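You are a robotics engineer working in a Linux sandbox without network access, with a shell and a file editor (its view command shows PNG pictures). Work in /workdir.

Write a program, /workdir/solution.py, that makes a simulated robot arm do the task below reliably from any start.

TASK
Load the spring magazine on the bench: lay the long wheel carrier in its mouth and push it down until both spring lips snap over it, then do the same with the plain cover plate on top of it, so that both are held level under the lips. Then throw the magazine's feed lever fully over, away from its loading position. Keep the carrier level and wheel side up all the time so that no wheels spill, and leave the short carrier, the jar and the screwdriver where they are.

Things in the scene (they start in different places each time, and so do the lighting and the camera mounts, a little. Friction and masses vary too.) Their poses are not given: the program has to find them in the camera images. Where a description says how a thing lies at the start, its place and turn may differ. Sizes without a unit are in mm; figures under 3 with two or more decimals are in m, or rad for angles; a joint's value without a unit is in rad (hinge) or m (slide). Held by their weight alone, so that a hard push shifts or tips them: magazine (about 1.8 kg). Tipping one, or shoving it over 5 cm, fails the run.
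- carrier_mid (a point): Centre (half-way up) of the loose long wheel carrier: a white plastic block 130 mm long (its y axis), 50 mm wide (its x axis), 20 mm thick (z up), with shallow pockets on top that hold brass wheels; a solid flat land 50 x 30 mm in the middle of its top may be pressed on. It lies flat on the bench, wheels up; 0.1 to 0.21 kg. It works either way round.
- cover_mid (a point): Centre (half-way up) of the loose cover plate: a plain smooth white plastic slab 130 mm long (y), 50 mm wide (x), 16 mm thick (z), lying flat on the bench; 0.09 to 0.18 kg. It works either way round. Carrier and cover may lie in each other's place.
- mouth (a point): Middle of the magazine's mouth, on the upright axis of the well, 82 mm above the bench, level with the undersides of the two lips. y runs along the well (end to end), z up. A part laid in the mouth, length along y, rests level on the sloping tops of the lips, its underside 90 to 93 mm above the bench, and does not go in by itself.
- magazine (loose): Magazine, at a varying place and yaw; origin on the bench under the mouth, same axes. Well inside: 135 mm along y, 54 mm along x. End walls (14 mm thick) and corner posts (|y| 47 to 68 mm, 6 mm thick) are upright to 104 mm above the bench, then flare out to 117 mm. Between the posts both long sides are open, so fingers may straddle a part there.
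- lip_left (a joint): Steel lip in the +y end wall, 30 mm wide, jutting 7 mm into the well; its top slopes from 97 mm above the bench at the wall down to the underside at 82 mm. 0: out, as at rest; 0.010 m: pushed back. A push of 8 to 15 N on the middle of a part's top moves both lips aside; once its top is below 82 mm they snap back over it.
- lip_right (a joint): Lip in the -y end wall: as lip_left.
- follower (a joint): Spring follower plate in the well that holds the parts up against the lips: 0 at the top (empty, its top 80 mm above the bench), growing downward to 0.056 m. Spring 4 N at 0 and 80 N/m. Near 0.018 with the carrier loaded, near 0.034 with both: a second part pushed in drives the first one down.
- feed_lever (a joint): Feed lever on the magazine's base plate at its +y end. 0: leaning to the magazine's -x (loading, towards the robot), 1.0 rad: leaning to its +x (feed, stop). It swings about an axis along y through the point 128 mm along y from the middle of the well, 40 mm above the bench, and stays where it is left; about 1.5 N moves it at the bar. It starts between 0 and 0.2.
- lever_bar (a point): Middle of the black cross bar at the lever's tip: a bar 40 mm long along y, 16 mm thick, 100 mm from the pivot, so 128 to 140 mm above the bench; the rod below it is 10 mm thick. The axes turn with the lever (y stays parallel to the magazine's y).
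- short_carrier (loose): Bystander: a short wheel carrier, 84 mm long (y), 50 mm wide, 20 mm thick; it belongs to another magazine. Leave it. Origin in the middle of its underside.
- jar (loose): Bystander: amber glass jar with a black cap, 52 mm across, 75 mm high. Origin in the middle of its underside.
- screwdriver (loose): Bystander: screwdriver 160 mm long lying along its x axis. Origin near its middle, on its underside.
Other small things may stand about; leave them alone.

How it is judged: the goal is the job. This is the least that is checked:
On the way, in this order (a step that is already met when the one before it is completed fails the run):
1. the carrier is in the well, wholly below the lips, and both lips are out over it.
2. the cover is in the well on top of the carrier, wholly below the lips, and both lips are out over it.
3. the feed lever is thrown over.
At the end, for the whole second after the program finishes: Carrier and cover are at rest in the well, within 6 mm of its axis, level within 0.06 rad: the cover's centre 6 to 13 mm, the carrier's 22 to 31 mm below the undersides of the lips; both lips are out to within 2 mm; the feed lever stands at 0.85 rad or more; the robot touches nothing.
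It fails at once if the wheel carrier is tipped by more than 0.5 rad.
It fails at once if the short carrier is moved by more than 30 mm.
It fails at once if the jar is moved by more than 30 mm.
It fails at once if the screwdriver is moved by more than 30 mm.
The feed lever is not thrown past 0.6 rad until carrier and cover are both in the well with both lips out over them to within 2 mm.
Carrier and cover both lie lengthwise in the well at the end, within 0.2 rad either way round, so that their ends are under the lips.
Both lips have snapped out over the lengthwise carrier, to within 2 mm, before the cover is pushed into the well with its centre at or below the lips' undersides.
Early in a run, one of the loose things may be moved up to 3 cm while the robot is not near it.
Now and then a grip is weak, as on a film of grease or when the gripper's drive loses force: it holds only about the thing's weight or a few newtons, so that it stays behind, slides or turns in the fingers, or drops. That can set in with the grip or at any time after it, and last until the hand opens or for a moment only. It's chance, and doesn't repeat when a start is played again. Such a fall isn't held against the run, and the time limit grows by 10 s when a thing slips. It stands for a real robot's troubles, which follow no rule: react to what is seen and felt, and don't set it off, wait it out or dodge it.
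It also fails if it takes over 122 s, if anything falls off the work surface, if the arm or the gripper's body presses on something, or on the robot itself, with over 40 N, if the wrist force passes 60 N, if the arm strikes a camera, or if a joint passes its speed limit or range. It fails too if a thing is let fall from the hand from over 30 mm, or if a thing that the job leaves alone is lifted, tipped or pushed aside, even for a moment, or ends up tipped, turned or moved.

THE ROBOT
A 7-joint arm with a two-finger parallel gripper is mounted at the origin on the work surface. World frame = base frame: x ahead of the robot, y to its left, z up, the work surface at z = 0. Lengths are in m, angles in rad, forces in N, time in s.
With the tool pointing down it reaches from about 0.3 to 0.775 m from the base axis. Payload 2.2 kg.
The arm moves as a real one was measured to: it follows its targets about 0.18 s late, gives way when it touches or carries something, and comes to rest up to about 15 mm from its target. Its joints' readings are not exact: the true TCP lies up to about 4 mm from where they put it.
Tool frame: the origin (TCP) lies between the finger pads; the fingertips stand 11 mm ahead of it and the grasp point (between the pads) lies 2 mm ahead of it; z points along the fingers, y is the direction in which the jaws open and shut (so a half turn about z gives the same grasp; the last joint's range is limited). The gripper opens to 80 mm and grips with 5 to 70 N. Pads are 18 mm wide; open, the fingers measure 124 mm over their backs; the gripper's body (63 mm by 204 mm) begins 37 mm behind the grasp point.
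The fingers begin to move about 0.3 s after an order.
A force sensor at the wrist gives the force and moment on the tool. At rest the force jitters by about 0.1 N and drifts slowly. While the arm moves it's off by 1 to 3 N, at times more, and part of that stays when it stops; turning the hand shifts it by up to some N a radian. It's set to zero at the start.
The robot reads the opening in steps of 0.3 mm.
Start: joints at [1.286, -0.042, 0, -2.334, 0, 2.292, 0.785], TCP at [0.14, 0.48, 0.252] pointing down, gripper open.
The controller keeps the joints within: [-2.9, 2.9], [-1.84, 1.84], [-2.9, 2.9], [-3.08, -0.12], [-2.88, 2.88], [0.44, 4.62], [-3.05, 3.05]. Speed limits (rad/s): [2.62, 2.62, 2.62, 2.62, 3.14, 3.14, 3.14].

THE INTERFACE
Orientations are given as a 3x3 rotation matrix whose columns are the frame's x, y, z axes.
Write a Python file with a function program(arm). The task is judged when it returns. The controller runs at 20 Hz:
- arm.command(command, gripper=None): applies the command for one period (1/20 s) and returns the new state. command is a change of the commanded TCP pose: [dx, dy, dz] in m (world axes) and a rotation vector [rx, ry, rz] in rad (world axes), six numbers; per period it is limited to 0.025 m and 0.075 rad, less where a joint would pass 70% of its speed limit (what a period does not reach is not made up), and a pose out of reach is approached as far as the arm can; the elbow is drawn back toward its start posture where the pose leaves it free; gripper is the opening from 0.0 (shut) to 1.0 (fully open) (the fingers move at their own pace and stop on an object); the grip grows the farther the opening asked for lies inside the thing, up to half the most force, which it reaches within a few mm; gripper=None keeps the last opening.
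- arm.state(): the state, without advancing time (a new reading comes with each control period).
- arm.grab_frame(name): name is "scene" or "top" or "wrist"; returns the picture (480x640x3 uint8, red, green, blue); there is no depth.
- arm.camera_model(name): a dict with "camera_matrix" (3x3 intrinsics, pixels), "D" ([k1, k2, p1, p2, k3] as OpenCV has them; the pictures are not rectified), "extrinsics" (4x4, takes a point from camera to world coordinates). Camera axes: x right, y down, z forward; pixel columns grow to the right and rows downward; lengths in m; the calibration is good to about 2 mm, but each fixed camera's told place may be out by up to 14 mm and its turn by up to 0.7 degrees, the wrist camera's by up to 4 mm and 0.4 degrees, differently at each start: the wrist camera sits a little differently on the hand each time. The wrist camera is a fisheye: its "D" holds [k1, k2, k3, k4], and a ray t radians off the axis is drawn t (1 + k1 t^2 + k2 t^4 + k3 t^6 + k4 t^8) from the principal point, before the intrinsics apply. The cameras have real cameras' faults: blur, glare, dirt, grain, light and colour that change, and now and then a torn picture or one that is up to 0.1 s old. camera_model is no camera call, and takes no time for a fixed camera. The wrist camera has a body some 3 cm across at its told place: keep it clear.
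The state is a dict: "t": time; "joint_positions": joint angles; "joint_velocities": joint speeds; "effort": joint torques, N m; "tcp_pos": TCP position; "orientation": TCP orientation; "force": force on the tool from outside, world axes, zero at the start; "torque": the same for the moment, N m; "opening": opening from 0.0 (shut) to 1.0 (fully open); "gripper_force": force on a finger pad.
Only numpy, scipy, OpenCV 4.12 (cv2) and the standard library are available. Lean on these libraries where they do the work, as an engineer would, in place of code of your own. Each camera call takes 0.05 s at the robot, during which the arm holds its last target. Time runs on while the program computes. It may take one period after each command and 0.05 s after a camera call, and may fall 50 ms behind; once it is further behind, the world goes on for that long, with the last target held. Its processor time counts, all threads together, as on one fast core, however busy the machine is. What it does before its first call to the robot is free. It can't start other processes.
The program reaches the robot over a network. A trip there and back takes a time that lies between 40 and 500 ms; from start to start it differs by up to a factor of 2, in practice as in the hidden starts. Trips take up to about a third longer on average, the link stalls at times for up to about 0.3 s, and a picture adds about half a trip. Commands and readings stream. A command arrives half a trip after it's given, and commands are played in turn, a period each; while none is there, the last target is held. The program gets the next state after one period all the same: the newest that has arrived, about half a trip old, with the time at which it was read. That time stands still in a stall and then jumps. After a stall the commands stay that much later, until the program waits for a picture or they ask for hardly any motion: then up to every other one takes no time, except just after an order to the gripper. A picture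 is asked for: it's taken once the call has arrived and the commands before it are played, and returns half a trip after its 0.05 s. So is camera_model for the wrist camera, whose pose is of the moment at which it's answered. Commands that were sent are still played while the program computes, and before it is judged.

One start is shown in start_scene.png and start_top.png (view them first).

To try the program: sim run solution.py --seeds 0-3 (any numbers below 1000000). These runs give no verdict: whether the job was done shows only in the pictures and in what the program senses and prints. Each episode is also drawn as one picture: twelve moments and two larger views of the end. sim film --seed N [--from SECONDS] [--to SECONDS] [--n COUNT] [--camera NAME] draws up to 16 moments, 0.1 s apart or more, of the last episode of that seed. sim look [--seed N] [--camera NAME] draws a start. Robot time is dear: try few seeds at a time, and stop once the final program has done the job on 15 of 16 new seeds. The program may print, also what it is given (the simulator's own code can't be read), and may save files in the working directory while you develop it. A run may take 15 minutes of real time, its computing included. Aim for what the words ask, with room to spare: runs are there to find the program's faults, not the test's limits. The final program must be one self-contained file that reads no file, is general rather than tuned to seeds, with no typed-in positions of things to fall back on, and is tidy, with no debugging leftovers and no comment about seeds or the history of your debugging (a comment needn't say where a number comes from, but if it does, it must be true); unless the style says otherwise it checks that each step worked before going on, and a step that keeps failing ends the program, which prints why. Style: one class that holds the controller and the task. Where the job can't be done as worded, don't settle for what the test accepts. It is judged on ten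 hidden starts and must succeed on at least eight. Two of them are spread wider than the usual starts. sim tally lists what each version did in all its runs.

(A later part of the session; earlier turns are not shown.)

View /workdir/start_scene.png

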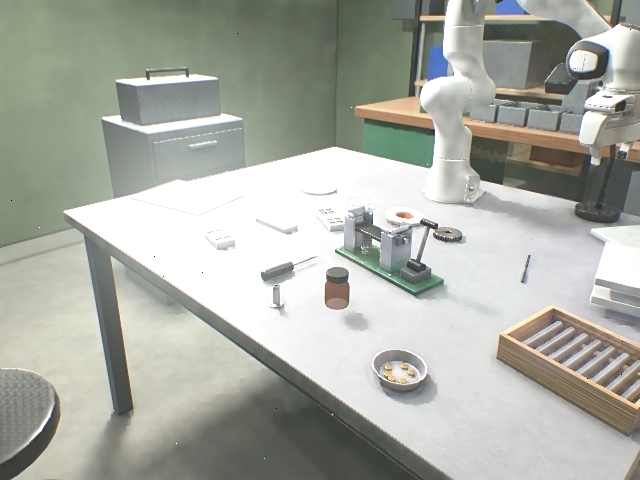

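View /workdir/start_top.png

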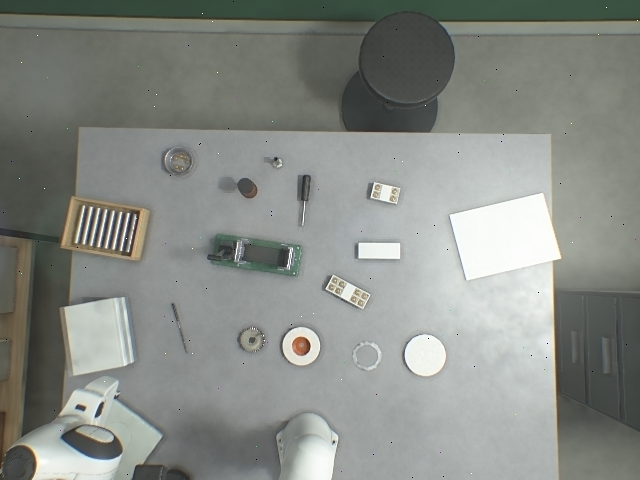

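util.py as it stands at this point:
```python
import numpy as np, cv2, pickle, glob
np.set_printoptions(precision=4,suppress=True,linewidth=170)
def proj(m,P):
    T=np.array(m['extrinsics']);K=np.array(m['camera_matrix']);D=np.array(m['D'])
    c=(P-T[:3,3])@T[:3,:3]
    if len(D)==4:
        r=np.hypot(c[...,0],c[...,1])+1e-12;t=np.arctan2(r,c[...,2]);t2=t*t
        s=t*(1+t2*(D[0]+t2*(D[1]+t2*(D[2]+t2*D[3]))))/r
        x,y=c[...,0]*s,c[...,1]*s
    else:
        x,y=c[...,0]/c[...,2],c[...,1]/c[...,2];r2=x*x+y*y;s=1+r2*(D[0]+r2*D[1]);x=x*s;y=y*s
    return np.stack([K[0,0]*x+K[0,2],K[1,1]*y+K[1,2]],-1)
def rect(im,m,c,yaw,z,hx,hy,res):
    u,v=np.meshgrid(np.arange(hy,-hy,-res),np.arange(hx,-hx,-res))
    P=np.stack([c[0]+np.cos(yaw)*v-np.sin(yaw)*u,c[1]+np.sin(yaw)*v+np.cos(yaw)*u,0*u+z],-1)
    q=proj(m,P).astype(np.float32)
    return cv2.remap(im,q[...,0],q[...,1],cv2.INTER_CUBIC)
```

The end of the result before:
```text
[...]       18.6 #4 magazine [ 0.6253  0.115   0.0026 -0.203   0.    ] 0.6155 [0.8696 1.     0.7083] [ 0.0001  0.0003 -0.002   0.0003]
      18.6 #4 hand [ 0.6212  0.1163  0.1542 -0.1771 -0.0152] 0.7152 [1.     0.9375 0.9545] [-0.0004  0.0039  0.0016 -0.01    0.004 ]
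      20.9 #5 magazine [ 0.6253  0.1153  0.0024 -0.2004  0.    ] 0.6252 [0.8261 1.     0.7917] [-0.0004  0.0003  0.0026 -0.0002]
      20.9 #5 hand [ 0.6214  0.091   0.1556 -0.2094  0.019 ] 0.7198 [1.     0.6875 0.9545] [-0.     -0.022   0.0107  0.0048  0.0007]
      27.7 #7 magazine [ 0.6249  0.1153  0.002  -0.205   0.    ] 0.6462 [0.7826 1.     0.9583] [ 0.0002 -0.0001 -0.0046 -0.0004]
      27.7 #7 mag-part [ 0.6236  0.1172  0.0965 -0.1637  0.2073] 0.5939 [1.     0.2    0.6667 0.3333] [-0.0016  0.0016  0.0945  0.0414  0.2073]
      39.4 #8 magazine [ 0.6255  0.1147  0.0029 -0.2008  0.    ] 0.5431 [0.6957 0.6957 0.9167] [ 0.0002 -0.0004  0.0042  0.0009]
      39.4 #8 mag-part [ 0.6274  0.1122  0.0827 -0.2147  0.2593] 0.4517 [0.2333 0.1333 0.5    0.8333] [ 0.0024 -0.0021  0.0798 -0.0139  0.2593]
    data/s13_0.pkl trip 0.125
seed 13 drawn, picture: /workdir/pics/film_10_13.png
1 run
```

```bash
cd /workdir; cat > show.py <<'EOF'
from util import *
import sys
d=pickle.load(open(f'data/{sys.argv[1]}.pkl','rb'))
idx=[int(a) for a in sys.argv[2:]] or range(len(d['shots']))
k=1.5 if len(idx)<=4 else 1
o=[]
for i in idx:
    im=d['shots'][i]['picture'][...,::-1]
    im=np.clip((im/np.percentile(im,90))**.8*190,0,255).astype(np.uint8)
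    im=cv2.resize(im,None,fx=k,fy=k,interpolation=cv2.INTER_CUBIC)
    for n in d['notes']:
        if n[1]==i:
            for q in n[4]: cv2.circle(im,tuple(np.round(((q+.5)*k-.5)*16).astype(int).tolist()),12,(0,0,255),-1,cv2.LINE_AA,4)
    cv2.putText(im,str(i),(5,20),0,.7,(0,255,255),2);o.append(im)
c=2 if len(o)<=4 else 3
while len(o)%c:o.append(o[0]*0)
cv2.imwrite('m.png',np.vstack([np.hstack(o[i:i+c]) for i in range(0,len(o),c)]))
EOF
cat > lg.py <<'EOF'
from util import *
import sys
np.set_printoptions(precision=1,suppress=True,linewidth=170,sign=' ',floatmode='fixed')
d=pickle.load(open(f'data/{sys.argv[1]}.pkl','rb'))
a,b,n=float(sys.argv[2]),float(sys.argv[3]),int(sys.argv[4])
f=lambda v,w=5:' '.join('%*.1f'%(w,x) for x in v)
for mark,g,s,m,st in [l for l in d['log'] if a<=l[4]['t']<=b][::n]:
    print('%5.2f %-8s z%6.1f err'%(st['t'],mark[:8],m[2]*1e3),f((m-g)*1e3),'| b',f((s-g)*1e3),'| F',f(st['force'],4),'o%.1f g%.0f'%(st['opening']*80,st['gripper_force']))
EOF
python3 show.py s13_0; python3 lg.py s13_0 10.7 40 4
```

View /workdir/m.png

```text
10.79 down1    z  98.4 err   0.6   1.3  -0.6 -29.4   8.7   0.3 | b   0.0   0.0   0.0   0.0   0.0   0.0 | F  0.4  0.1 -0.0 o68.0 g0
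10.97 down1    z  98.4 err   5.4  -8.4  18.5 -28.5   8.7   0.2 | b   0.0   0.0   0.0   0.0   0.0   0.0 | F  0.4  0.1  0.1 o68.0 g0
11.19 down1    z  98.4 err  11.5 -20.5  42.3 -27.3   8.5   0.1 | b   0.0   0.0   0.0   0.0   0.0   0.0 | F  0.5  0.1  0.1 o68.0 g0
11.38 down1    z  93.7 err  12.1 -20.9  43.7 -23.2   7.5  -1.6 | b   0.0   0.0   0.0   0.0   0.0   0.0 | F  1.4 -0.8  0.9 o68.0 g0
11.58 down1    z  70.6 err   6.2  -9.4  20.6  -7.4   9.3  -1.5 | b   0.0   0.0   0.0   0.0   0.0   0.0 | F  0.5  0.5  0.0 o68.0 g0
11.80 down1    z  50.3 err   1.8  -0.3   0.3   5.5  11.7  -0.3 | b  -0.4   0.2  -0.5  -0.7  -2.1   0.1 | F -0.1  0.3 -0.6 o68.0 g0
11.99 down1    z  49.1 err   2.0   0.0  -0.9   6.1  10.5  -1.4 | b  -1.2   0.1   0.1  -3.6  -7.1   0.4 | F  0.9 -0.5  0.2 o68.0 g0
12.19 down1    z  49.2 err   2.2  -0.0  -0.8   6.1   9.5  -2.2 | b  -1.9   0.2   0.3  -5.7 -10.5   1.1 | F  0.5 -0.3  0.0 o68.0 g0
12.36 down1    z  49.5 err   2.9  -0.2  -0.5   6.1   7.1  -4.2 | b  -3.0   0.2   0.6  -8.1 -13.5   2.5 | F  0.4  0.1  0.1 o68.0 g0
12.58 down1    z  49.6 err   3.2  -0.1  -0.4   4.5   5.2  -5.9 | b  -4.2   0.3   0.7 -10.1 -15.6   4.7 | F  0.5  0.1 -0.1 o68.0 g0
12.79 down2    z  48.9 err   2.8   0.2  -0.7   1.7   3.0  -5.9 | b  -5.4   0.2   0.9 -11.0 -17.0   7.1 | F  0.2  0.1 -0.0 o68.0 g0
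12.98 down2    z  48.2 err   2.0   0.4   5.0  -0.8   1.5  -4.5 | b  -6.2   0.1   0.9 -11.0 -17.7   9.0 | F  0.3  0.3  0.7 o68.0 g0
13.13 down2    z  47.7 err   1.4   0.4  15.7  -2.5   0.7  -3.1 | b  -6.6  -0.0   0.9 -10.3 -17.9   9.9 | F  0.3 -0.4  0.7 o68.0 g0
13.38 down2    z  46.1 err  -0.5   0.5  25.3  -4.1  -0.3  -1.2 | b  -6.8  -0.2   0.9  -8.8 -17.9  10.7 | F  0.6 -0.2  0.2 o68.0 g0
13.51 down2    z  43.9 err  -2.4   0.7  29.6  -4.4  -0.7  -0.6 | b  -6.0  -0.5   0.9  -7.1 -17.6  10.9 | F  0.2 -0.5  0.6 o68.0 g0
13.79 down2    z  30.0 err  -5.6   1.1  16.0  -4.4  -0.5   0.7 | b  -5.2  -0.6  -2.1  -6.5 -17.5  10.8 | F  0.6 -0.1  0.1 o68.0 g0
13.98 down2    z  21.4 err  -7.6   1.4   7.4  -4.4   0.3   1.7 | b  -2.1  -1.2  -6.8  -4.5 -17.5  10.1 | F  0.2 -0.0  0.2 o68.0 g0
14.18 down2    z  18.4 err  -8.1   1.5   4.4  -4.4   0.1   1.6 | b   0.9  -1.7  -8.1  -2.9 -17.6   9.5 | F  0.4 -0.1  0.4 o68.0 g0
14.38 down2    z  14.7 err  -8.9   1.7   0.7  -4.2  -0.0   1.5 | b   4.1  -2.3  -9.1  -1.3 -17.5   9.0 | F  1.0  0.3  0.3 o68.0 g0
14.58 down2    z  12.7 err  -7.8   1.6  -1.3  -4.0  -1.4   0.3 | b   7.5  -3.0  -8.3   0.3 -17.4   8.5 | F  0.8  0.1 -0.2 o68.0 g0
14.79 grip     z  12.6 err  -7.1   1.5  -1.4  -3.8  -2.1  -0.3 | b   8.2  -3.1  -8.2   0.7 -17.2   8.6 | F -3.9  0.2  3.8 o68.0 g2
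14.97 grip     z  12.7 err  -5.0   1.1  -1.3  -3.7  -4.0  -1.9 | b   8.2  -3.1  -8.2   0.7 -17.2   8.6 | F -0.2 -0.2 -0.2 o68.0 g0
15.18 grip     z  12.5 err  -0.1   0.2  -1.5  -3.7  -7.3  -4.9 | b   8.2  -3.1  -8.2   0.7 -17.2   8.6 | F -8.4  2.5 14.3 o68.0 g8
15.36 grip     z  12.5 err   0.4  -0.2  -1.5  -4.0  -6.9  -4.1 | b   8.2  -3.1  -8.2   0.7 -17.2   8.6 | F -1.5 -0.1  2.4 o65.4 g1
15.58 grip     z  12.5 err   1.2  -1.4  -1.5  -5.3  -8.6  -4.2 | b   8.2  -3.1  -8.2   0.7 -17.2   8.6 | F -1.6 -0.1  2.6 o49.4 g35
15.77 grip     z  12.5 err   1.2  -1.4  -1.5  -5.3  -8.6  -4.2 | b   8.2  -3.1  -8.2   0.7 -17.2   8.6 | F -1.7 -0.4  2.8 o49.4 g35
15.97 carry    z  12.5 err   1.2  -1.4  -7.0  -5.3  -8.6  -4.2 | b   5.9  -2.3  -5.9   0.5 -12.4   6.2 | F -1.7 -0.1  2.6 o49.4 g35
16.18 carry    z  12.5 err   1.2  -1.4 -42.4  -5.3  -8.7  -4.3 | b   3.1  -1.2  -3.1   0.2  -6.5   3.2 | F -1.7 -0.1  2.7 o49.4 g35
16.38 carry    z  12.8 err   1.1  -2.5 -90.8  -1.4  -8.9  -4.5 | b   1.6  -0.6  -1.6   0.1  -3.4   1.7 | F  0.0  0.1 -1.4 o49.4 g35
16.59 carry    z  30.4 err  -0.2 -29.2 -112.1  97.4  -9.9  -5.2 | b   0.8  -0.3  -0.8   0.1  -1.8   0.9 | F  0.4 -0.3 -2.7 o49.4 g35
16.78 carry    z  78.3 err  -3.0 -80.3 -73.5 287.2 -11.5  -6.3 | b   0.4  -0.2  -0.4   0.0  -0.9   0.5 | F  1.2 -0.7 -1.1 o49.4 g35
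16.96 carry    z 125.1 err -10.2 -128.5 -27.3 465.9 -12.2  -7.8 | b   0.2  -0.1  -0.2   0.0  -0.5   0.2 | F  0.9 -1.7  0.1 o49.4 g35
17.18 carry    z 152.6 err -14.7 -129.6  -0.4 506.0 -10.0 -10.4 | b   0.1  -0.0  -0.1   0.0  -0.3   0.1 | F -0.7  0.1 -0.2 o49.4 g35
17.38 carry    z 151.8 err -19.5 -98.8  -1.5 429.9  -4.8 -10.3 | b   0.1  -0.0  -0.1   0.0  -0.1   0.1 | F  1.4  0.5 -2.2 o49.4 g35
17.59 carry    z 153.2 err -16.5 -43.9  -0.1 234.4  -0.6 -11.6 | b   0.0  -0.0  -0.0   0.0  -0.1   0.0 | F  0.5  0.8 -1.5 o49.4 g35
17.77 carry    z 154.2 err -10.6  -9.3   0.8  98.4  -0.1 -12.3 | b   0.0  -0.0  -0.0   0.0  -0.1   0.0 | F  1.1  0.6 -0.8 o49.4 g35
17.98 carry    z 152.8 err  -6.5   1.4  -0.5  38.8  -2.3 -12.0 | b   0.0  -0.0  -0.0   0.0  -0.1   0.0 | F -0.0  0.6 -0.9 o49.4 g35
18.78 align    z 152.6 err  -4.4  -1.1   1.9  22.0  -8.7 -12.4 | b   1.5   0.8  -0.0  -6.5   1.6   4.1 | F  0.3  0.0 -1.2 o49.4 g35
18.99 align    z 152.6 err  -4.0   1.2   6.6  25.8 -15.1 -12.5 | b   3.2   1.7  -0.0 -13.8   3.5   8.7 | F  0.2  0.3 -1.1 o49.4 g35
19.20 align    z 151.0 err  -3.8   1.3   5.0  19.2 -13.3  -9.4 | b   4.8   1.5  -0.0 -22.8   8.6  13.3 | F  0.5  0.4 -0.5 o49.4 g35
19.38 align    z 146.5 err  -3.4  -0.1   0.5  10.4 -10.6  -2.6 | b   6.2   1.2  -0.0 -27.0  12.6  14.5 | F  0.7  0.7 -0.8 o49.4 g35
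19.56 align    z 145.1 err  -1.5  -0.9  -0.9   3.3  -7.5  -1.6 | b   7.0   1.5  -0.0 -29.4  16.2  15.1 | F  0.3  0.4 -1.0 o49.4 g35
19.81 align    z 145.6 err   1.0  -2.1  -0.4  -4.3  -2.8  -2.6 | b   6.8   2.2  -0.0 -27.9  17.3  15.9 | F  0.4 -0.1 -1.0 o49.4 g35
19.98 align    z 145.7 err   1.9  -2.2  -0.3  -6.8  -0.6  -2.5 | b   6.1   3.1  -0.0 -25.6  17.9  17.0 | F  0.6  0.5 -0.8 o49.4 g35
20.20 align    z 145.5 err   2.1  -1.5  -0.5  -6.6   1.1  -1.5 | b   5.3   3.7  -0.0 -22.8  17.5  17.7 | F  0.3 -0.3 -1.0 o49.4 g35
20.38 align    z 145.4 err   1.8  -0.4  -0.6  -5.3   2.3  -0.4 | b   4.6   4.0  -0.0 -20.7  16.8  18.0 | F  0.5  0.3 -1.0 o49.4 g35
21.16 lower    z 145.2 err   1.1   1.2  -0.3  -3.2   4.4   2.1 | b   4.2   3.3  -0.0 -19.7  15.0  17.0 | F  0.6 -0.1 -1.2 o49.4 g35
21.36 lower    z 145.2 err   0.9   0.1   1.5  -3.5   5.0   2.1 | b   3.7   2.8  -0.0 -18.4  13.5  16.3 | F  0.3 -0.2 -1.2 o49.4 g35
21.51 lower    z 145.2 err   0.6  -1.8   4.5  -4.1   6.1   2.1 | b   3.4   2.5  -0.0 -17.1  11.7  15.4 | F  0.6 -0.2 -1.0 o49.4 g35
21.51 lower    z 145.2 err   0.1  -4.1   8.4  -4.6   7.4   2.2 | b   3.4   2.5  -0.0 -17.1  11.7  15.4 | F  0.6 -0.2 -1.0 o49.4 g35
21.96 lower    z 143.0 err  -1.2  -5.9  10.7  -3.9   8.4   5.6 | b   3.4   3.3  -0.0 -15.7   8.9  13.4 | F  0.5  0.2 -0.5 o49.4 g35
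22.14 lower    z 142.0 err  -2.2  -8.4  14.7  -3.9   9.8   7.3 | b   3.9   4.9  -0.0 -14.6   6.4  11.0 | F  0.7 -0.2 -0.6 o49.4 g35
22.36 lower    z 138.5 err  -4.1  -9.7  16.3  -3.5  10.8  12.9 | b   4.9   7.1  -0.0 -13.7   3.1   6.8 | F  0.9  0.1 -0.7 o49.4 g35
22.55 lower    z 134.5 err  -5.7 -10.3  17.3  -4.4  12.0  18.7 | b   6.7   9.5  -0.0 -12.5  -0.4   0.2 | F  0.2  0.3 -1.0 o49.4 g35
22.70 lower    z 131.2 err  -5.9 -10.4  18.7  -5.7  14.5  20.8 | b   8.7  12.1  -0.0 -10.8  -4.8  -7.7 | F  0.9  0.2 -1.2 o49.4 g35
22.96 lower    z 129.3 err  -3.4  -7.0  20.9  -7.5  18.7  14.9 | b  10.0  13.9  -0.0  -8.4 -10.9 -14.1 | F -0.2 -0.6  2.5 o49.4 g35
23.07 lower    z 129.1 err  -2.2  -5.7  23.8  -8.3  21.1  10.7 | b  10.4  14.4  -0.0  -6.2 -16.3 -17.0 | F  0.0 -0.5  3.2 o49.4 g35
23.36 lower    z 128.9 err   2.4   0.6  25.6  -6.2  19.2  -3.7 | b   9.8  14.0  -0.0  -4.4 -21.7 -16.6 | F -0.8 -2.0  7.2 o49.4 g35
23.51 lower    z 129.1 err   4.4   3.5  26.4  -4.3  16.2  -9.7 | b   8.2  12.6  -0.0  -2.6 -28.3 -13.3 | F -1.0 -2.5  9.4 o49.4 g35
23.71 lower    z 129.3 err   6.3   6.5  26.6  -1.5  11.2 -15.6 | b   5.9  10.1  -0.0  -1.9 -32.7  -7.5 | F -1.0 -3.4 11.0 o49.4 g35
23.94 lower    z 129.4 err   7.5   8.1  26.7   0.5   7.6 -19.4 | b   4.8   9.0  -0.0  -2.0 -33.8  -4.7 | F -2.1 -3.4 12.4 o49.4 g35
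24.16 lower    z 129.3 err   7.5   8.2  26.7   2.1   2.8 -21.6 | b   1.3   5.2  -0.0  -2.7 -35.9   4.9 | F -1.8 -2.7 12.6 o49.4 g35
24.36 lower    z 129.2 err   7.5   8.1  26.6   2.4   1.6 -21.9 | b  -1.3   2.3  -0.0  -3.6 -36.3  12.6 | F -0.7 -1.9 12.4 o49.4 g35
24.52 lower    z 129.2 err   7.5   8.1  26.6   2.3   1.6 -21.9 | b  -4.2  -0.8  -0.0  -4.5 -36.9  21.1 | F -1.0 -1.2 12.3 o49.4 g35
25.32 open     z 128.9 err   7.3   7.8  26.3   2.0   0.8 -20.7 | b  -4.2  -0.8  -0.0  -4.5 -36.9  21.1 | F  2.5  1.9 11.4 o49.4 g35
25.51 open     z 128.9 err   7.3   7.8  26.3   2.0   0.8 -20.7 | b  -4.2  -0.8  -0.0  -4.5 -36.9  21.1 | F  2.7  2.1 11.3 o49.4 g35
25.70 open     z 126.3 err   5.2   6.8  23.6   1.4  -3.5 -12.3 | b  -4.2  -0.8  -0.0  -4.5 -36.9  21.1 | F  0.7  0.5  1.0 o52.3 g0
25.91 open     z 105.8 err  -2.3   1.9   3.2  -2.0 -21.0  19.7 | b  -4.2  -0.8  -0.0  -4.5 -36.9  21.1 | F -0.3  0.0 -1.1 o67.2 g0
26.10 open     z 101.9 err  -3.6   1.4  -0.7  -2.1 -23.8  25.1 | b  -4.2  -0.8  -0.0  -4.5 -36.9  21.1 | F  0.3  0.3  0.1 o68.0 g0
26.29 up       z 101.9 err  -2.8   5.3  -9.9  -2.2 -24.6  25.1 | b  -2.6  -1.4  -0.0  -3.6 -26.3   9.8 | F  0.2  0.3 -0.2 o68.0 g0
26.51 up       z 101.9 err  -0.5  16.3 -35.9  -2.6 -27.1  25.1 | b  -1.4  -2.0  -0.0  -2.9 -18.3   1.5 | F  0.5  0.4  0.5 o68.0 g0
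26.68 up       z 103.3 err   1.6  22.0 -50.2  -4.3 -28.2  22.5 | b  -0.7  -5.6  -0.0  -1.7  -8.1  -8.2 | F  0.0  0.2 -1.1 o68.0 g0
26.89 up       z 121.2 err   8.7  14.7 -32.2 -18.0 -18.1  -0.8 | b  -0.8  -7.2  -0.0  -1.2  -5.6 -10.1 | F  0.9  0.6 -0.4 o68.0 g0
27.11 up       z 147.1 err  11.6   1.9  -6.3 -26.1  -9.4 -19.0 | b  -0.8  -7.2  -0.0  -1.2  -5.6 -10.1 | F  0.5  0.3  1.6 o68.0 g0
27.82 shut     z 151.2 err   6.6  -5.4  -2.2 -25.5 -10.2 -16.5 | b  -0.8  -7.2  -0.0  -1.2  -5.6 -10.1 | F  0.6  0.2  0.5 o68.0 g0
28.02 shut     z 151.2 err   6.6  -5.3  -2.2 -25.5 -10.2 -16.5 | b  -4.5  -4.2  -0.0  12.8  -0.0  -1.1 | F  0.4  0.5  0.4 o68.0 g0
28.23 shut     z 151.1 err   6.5  -5.3  -2.4 -23.4 -10.4 -16.2 | b  -6.7  -2.5  -0.0  21.2   3.4   4.4 | F  0.5  0.2  0.6 o68.0 g0
28.43 shut     z 150.0 err   5.0  -3.8  -3.4 -12.4 -10.3 -13.2 | b  -8.9  -0.6  -0.0  27.7   7.5  10.2 | F  0.1 -0.2  0.0 o60.2 g0
28.62 shut     z 149.4 err   3.4  -1.8  -4.0  -3.0  -9.7 -10.5 | b -10.5   0.4  -0.0  30.5  11.3  14.5 | F  0.4  0.2  0.0 o42.5 g0
28.82 shut     z 149.4 err   1.5   0.1  -4.0   5.8  -8.9  -8.2 | b -11.2   0.6  -0.0  29.0  14.8  17.8 | F  0.4 -0.0 -0.3 o22.7 g0
29.02 approach z 149.5 err   0.0   1.2  10.2  13.9  -8.8  -5.5 | b -11.3   0.1  -0.0  25.0  18.0  20.2 | F  0.7 -0.0 -0.1 o3.1 g0
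29.23 approach z 149.4 err  -0.9   1.3  19.4  16.3  -7.1  -2.5 | b -10.9  -0.4  -0.0  20.1  21.2  21.6 | F  0.6  0.2  0.2 o0.5 g0
29.43 approach z 144.5 err  -5.4   0.1  14.5  11.8  -7.2   9.2 | b  -9.7  -0.6  -0.0  15.0  23.5  20.2 | F  0.5  0.5  0.2 o0.5 g0
29.57 approach z 137.2 err  -8.1  -0.8   7.2   8.1  -6.9  15.7 | b  -6.5  -0.3  -0.0  11.7  26.4  14.0 | F  0.4 -0.3  0.2 o0.5 g0
29.82 approach z 132.1 err  -8.0  -1.6   2.1   3.1  -4.0  16.8 | b  -3.4   0.2  -0.0  10.2  28.2   7.2 | F  0.3  0.1  0.2 o0.5 g0
30.02 approach z 132.6 err  -6.6  -1.7   2.7   1.2  -0.5  11.1 | b  -0.6   0.9  -0.0   9.6  28.9   2.2 | F  0.1  0.2  0.3 o0.5 g0
30.23 press    z 133.2 err  -5.2  -1.5   6.2   0.9   2.2   4.7 | b   1.4   1.5  -0.0   9.4  28.2  -0.2 | F  0.3 -0.0  0.3 o0.5 g0
30.42 press    z 133.3 err  -4.1  -1.2   9.3   1.1   4.2  -0.1 | b   3.1   2.0  -0.0   8.9  26.8  -0.5 | F  0.5  0.2  0.2 o0.5 g0
30.62 press    z 131.2 err  -3.6  -0.9  10.3   1.3   5.2  -2.4 | b   4.5   2.4  -0.0   8.5  24.9   0.3 | F  0.5 -0.1  0.3 o0.5 g0
30.81 press    z 128.1 err  -3.4  -0.8  10.1   1.5   5.5  -2.8 | b   5.8   2.7  -0.0   8.0  22.9   1.3 | F -0.5 -0.2  3.0 o0.5 g2
31.02 press    z 128.1 err  -2.7  -0.6  13.1   1.5   5.8  -3.7 | b   6.9   2.9  -0.0   7.4  20.6   2.7 | F -1.1 -1.0  3.3 o0.5 g2
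31.23 press    z 127.9 err  -1.5  -0.4  16.0   1.4   6.3  -4.8 | b   7.7   3.1  -0.0   6.8  18.4   4.3 | F -1.2 -1.2  4.4 o0.5 g2
31.43 press    z 126.6 err  -0.4  -0.4  17.6   1.1   6.2  -4.6 | b   7.9   3.3  -0.0   6.4  15.9   6.3 | F -1.9 -1.5  5.1 o0.5 g3
31.62 press    z 124.8 err   0.0  -0.5  18.9   0.9   5.5  -3.0 | b   8.0   3.5  -0.0   6.0  13.8   7.6 | F -2.5 -2.0  6.2 o0.5 g3
31.82 press    z 123.1 err   0.1  -0.6  20.1   0.7   4.8  -1.2 | b   7.9   3.7  -0.0   5.7  11.8   8.3 | F -2.6 -1.9  6.5 o0.5 g3
32.01 press    z 120.9 err   0.2  -0.6  21.0   0.7   3.9   1.1 | b   7.8   3.9  -0.0   5.5  10.3   8.1 | F -2.8 -2.4  7.2 o0.5 g4
32.23 press    z 118.4 err   0.3  -0.7  21.4   0.5   2.8   3.8 | b   7.8   4.1  -0.0   5.2   9.1   7.0 | F -2.6 -2.4  7.7 o0.5 g4
32.42 press    z 116.7 err   0.3  -0.7  22.7   0.5   2.0   5.6 | b   7.6   4.4  -0.0   5.1   8.3   5.0 | F -2.4 -2.2  8.7 o0.5 g4
32.60 press    z 115.7 err   0.3  -0.7  24.7   0.5   1.6   6.6 | b   7.5   4.7  -0.0   4.9   7.6   2.6 | F -2.1 -2.4  9.0 o0.5 g5
32.81 press    z 113.5 err   0.7  -0.7  25.6   0.4   2.1   5.3 | b   7.4   4.9  -0.0   4.7   7.0   0.1 | F -1.5 -2.8  7.3 o0.5 g4
33.02 press    z 108.5 err   1.1  -0.7  23.5   0.3   2.9   3.2 | b   7.0   5.2  -0.0   4.6   6.0  -1.3 | F -1.9 -2.4  8.4 o0.5 g4
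33.22 press    z 106.1 err   1.4  -0.6  24.1   0.3   3.5   1.5 | b   6.5   5.4  -0.0   4.5   4.7  -2.0 | F -1.9 -2.5  8.3 o0.5 g4
33.41 press    z 104.0 err   1.6  -0.6  25.0   0.3   4.0   0.4 | b   5.9   5.7  -0.0   4.4   3.2  -2.3 | F -2.3 -3.0  8.5 o0.5 g4
33.59 press    z 101.9 err   1.7  -0.6  25.9   0.2   4.3  -0.6 | b   5.2   5.9  -0.0   4.3   1.6  -2.1 | F -2.3 -2.7  8.9 o0.5 g4
33.78 press    z  99.4 err   1.8  -0.6  26.4   0.2   4.6  -1.3 | b   4.6   6.1  -0.0   4.2  -0.1  -1.6 | F -1.8 -2.3  9.3 o0.5 g4
34.02 press    z  96.4 err   1.7  -0.6  26.5   0.2   4.8  -1.9 | b   3.9   6.3  -0.0   4.1  -1.9  -1.0 | F -1.7 -3.2  9.4 o0.5 g4
34.17 press    z  94.4 err   1.7  -0.6  27.5   0.2   4.9  -2.2 | b   3.3   6.6  -0.0   4.0  -3.7  -0.2 | F -1.3 -3.0  9.5 o0.5 g5
34.42 press    z  91.3 err   1.5  -0.7  27.3   0.1   4.9  -2.3 | b   2.7   6.8  -0.0   4.0  -5.6   0.7 | F -1.6 -3.5  9.4 o0.5 g5
34.60 press    z  88.9 err   1.4  -0.7  27.9   0.1   4.9  -2.3 | b   2.2   7.1  -0.0   3.9  -7.5   1.6 | F -1.0 -3.7  9.8 o0.5 g5
34.83 press    z  87.2 err   1.4  -0.8  29.2   0.1   5.0  -2.8 | b   1.7   7.3  -0.0   3.9  -9.3   2.6 | F -1.8 -3.8 12.0 o0.5 g6
35.01 press    z  87.2 err   1.4  -0.7  32.2   0.1   5.0  -2.8 | b   1.1   7.6  -0.0   3.9 -11.2   3.7 | F -1.6 -3.6 12.8 o0.5 g6
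35.21 press    z  87.0 err   1.3  -0.7  35.1   0.2   4.9  -2.6 | b   0.6   7.9  -0.0   3.8 -13.1   4.7 | F -2.0 -3.6 14.3 o0.5 g6
35.42 press    z  86.9 err   1.3  -0.7  35.7   0.2   4.8  -2.5 | b   0.1   8.1  -0.0   3.7 -15.0   5.6 | F -2.3 -4.3 15.8 o0.5 g7
35.57 press    z  86.8 err   1.3  -0.6  35.6   0.4   4.5  -2.7 | b  -0.3   8.4  -0.0   3.6 -16.7   6.6 | F -2.2 -4.1 17.4 o0.5 g8
35.82 press    z  86.8 err   1.2  -0.6  35.5   1.6   3.2  -3.2 | b  -0.8   8.6  -0.0   3.2 -18.1   7.7 | F -2.5 -4.4 17.9 o0.5 g8
36.02 back     z  86.8 err   1.2  -0.6  35.4   2.8   2.0  -3.7 | b  -1.3   8.8  -0.0   2.2 -19.0   9.1 | F -2.4 -4.7 17.8 o0.5 g8
36.18 back     z  86.8 err   1.2  -0.5  32.8   3.5   1.3  -3.9 | b  -1.8   9.1  -0.0   1.0 -19.5  10.5 | F -2.4 -4.6 18.0 o0.5 g8
36.42 back     z  86.8 err   1.2  -0.5  27.1   4.0   0.7  -4.2 | b  -2.2   9.3  -0.0  -0.6 -19.8  12.1 | F -2.3 -4.8 18.1 o0.5 g8
36.62 back     z  86.8 err   1.2  -0.5  19.0   4.1   0.5  -4.3 | b  -2.7   9.4  -0.0  -2.1 -20.0  13.7 | F -2.4 -4.9 18.2 o0.5 g8
36.82 back     z  86.9 err   1.3  -0.5   9.2   4.1   0.4  -4.5 | b  -3.2   9.6  -0.0  -3.6 -20.2  15.4 | F -2.7 -5.1 17.1 o0.5 g8
37.00 back     z  87.2 err   1.3  -0.5  -1.8   3.6   0.4  -4.5 | b  -3.7   9.8  -0.0  -5.1 -20.4  17.2 | F -1.8 -5.0 12.7 o0.5 g6
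37.19 back     z  87.7 err   1.0  -0.3 -13.1   1.8  -0.3  -2.7 | b  -4.1  10.0  -0.0  -5.9 -20.3  18.4 | F -0.5 -4.3  7.9 o0.5 g4
37.41 back     z  92.5 err   0.8   1.2 -20.3   0.5  -1.3  -0.1 | b  -4.4   9.8  -0.0  -6.1 -19.8  18.5 | F  0.1 -3.3  6.7 o0.5 g4
37.62 back     z 103.6 err   0.7   4.9 -20.5   1.7  -1.3   0.5 | b  -4.7   8.3  -0.0  -6.6 -19.3  18.3 | F  0.2 -0.8  6.0 o0.5 g3
37.79 back     z 113.4 err   0.4   7.7 -21.0   3.1  -1.2   0.6 | b  -4.9   5.6  -0.0  -7.7 -18.9  18.2 | F -0.1 -0.5  5.1 o0.5 g2
38.00 back     z 123.9 err  -0.1   8.0 -19.0   3.4  -2.1   3.1 | b  -4.9   2.4  -0.0  -9.0 -18.1  17.3 | F  0.1  0.1  3.9 o0.5 g2
38.23 back     z 132.0 err  -1.2   7.8 -17.2   3.3  -4.0   7.8 | b  -4.6  -0.6  -0.0 -10.3 -17.0  15.3 | F  0.4  0.1 -0.2 o0.5 g0
38.42 back     z 135.2 err  -1.7   6.6 -17.4   1.8  -6.0  10.6 | b  -3.9  -3.3  -0.0 -11.3 -14.8  10.9 | F  0.1 -0.4 -0.7 o0.5 g0
38.62 back     z 142.1 err  -1.0   4.0 -10.8  -1.9  -6.5   8.3 | b  -3.6  -4.3  -0.0 -11.3 -13.6   9.0 | F  0.1  0.5  0.3 o0.5 g0
38.81 back     z 147.7 err   0.2   1.4  -5.3  -6.3  -5.2   4.2 | b  -3.6  -4.3  -0.0 -11.3 -13.6   9.0 | F  0.6 -0.1 -0.0 o0.5 g0
39.02 back     z 149.4 err   1.0  -0.6  -3.6  -9.7  -4.2   1.8 | b  -3.6  -4.3  -0.0 -11.3 -13.6   9.0 | F  0.6  0.1 -0.0 o0.5 g0
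```

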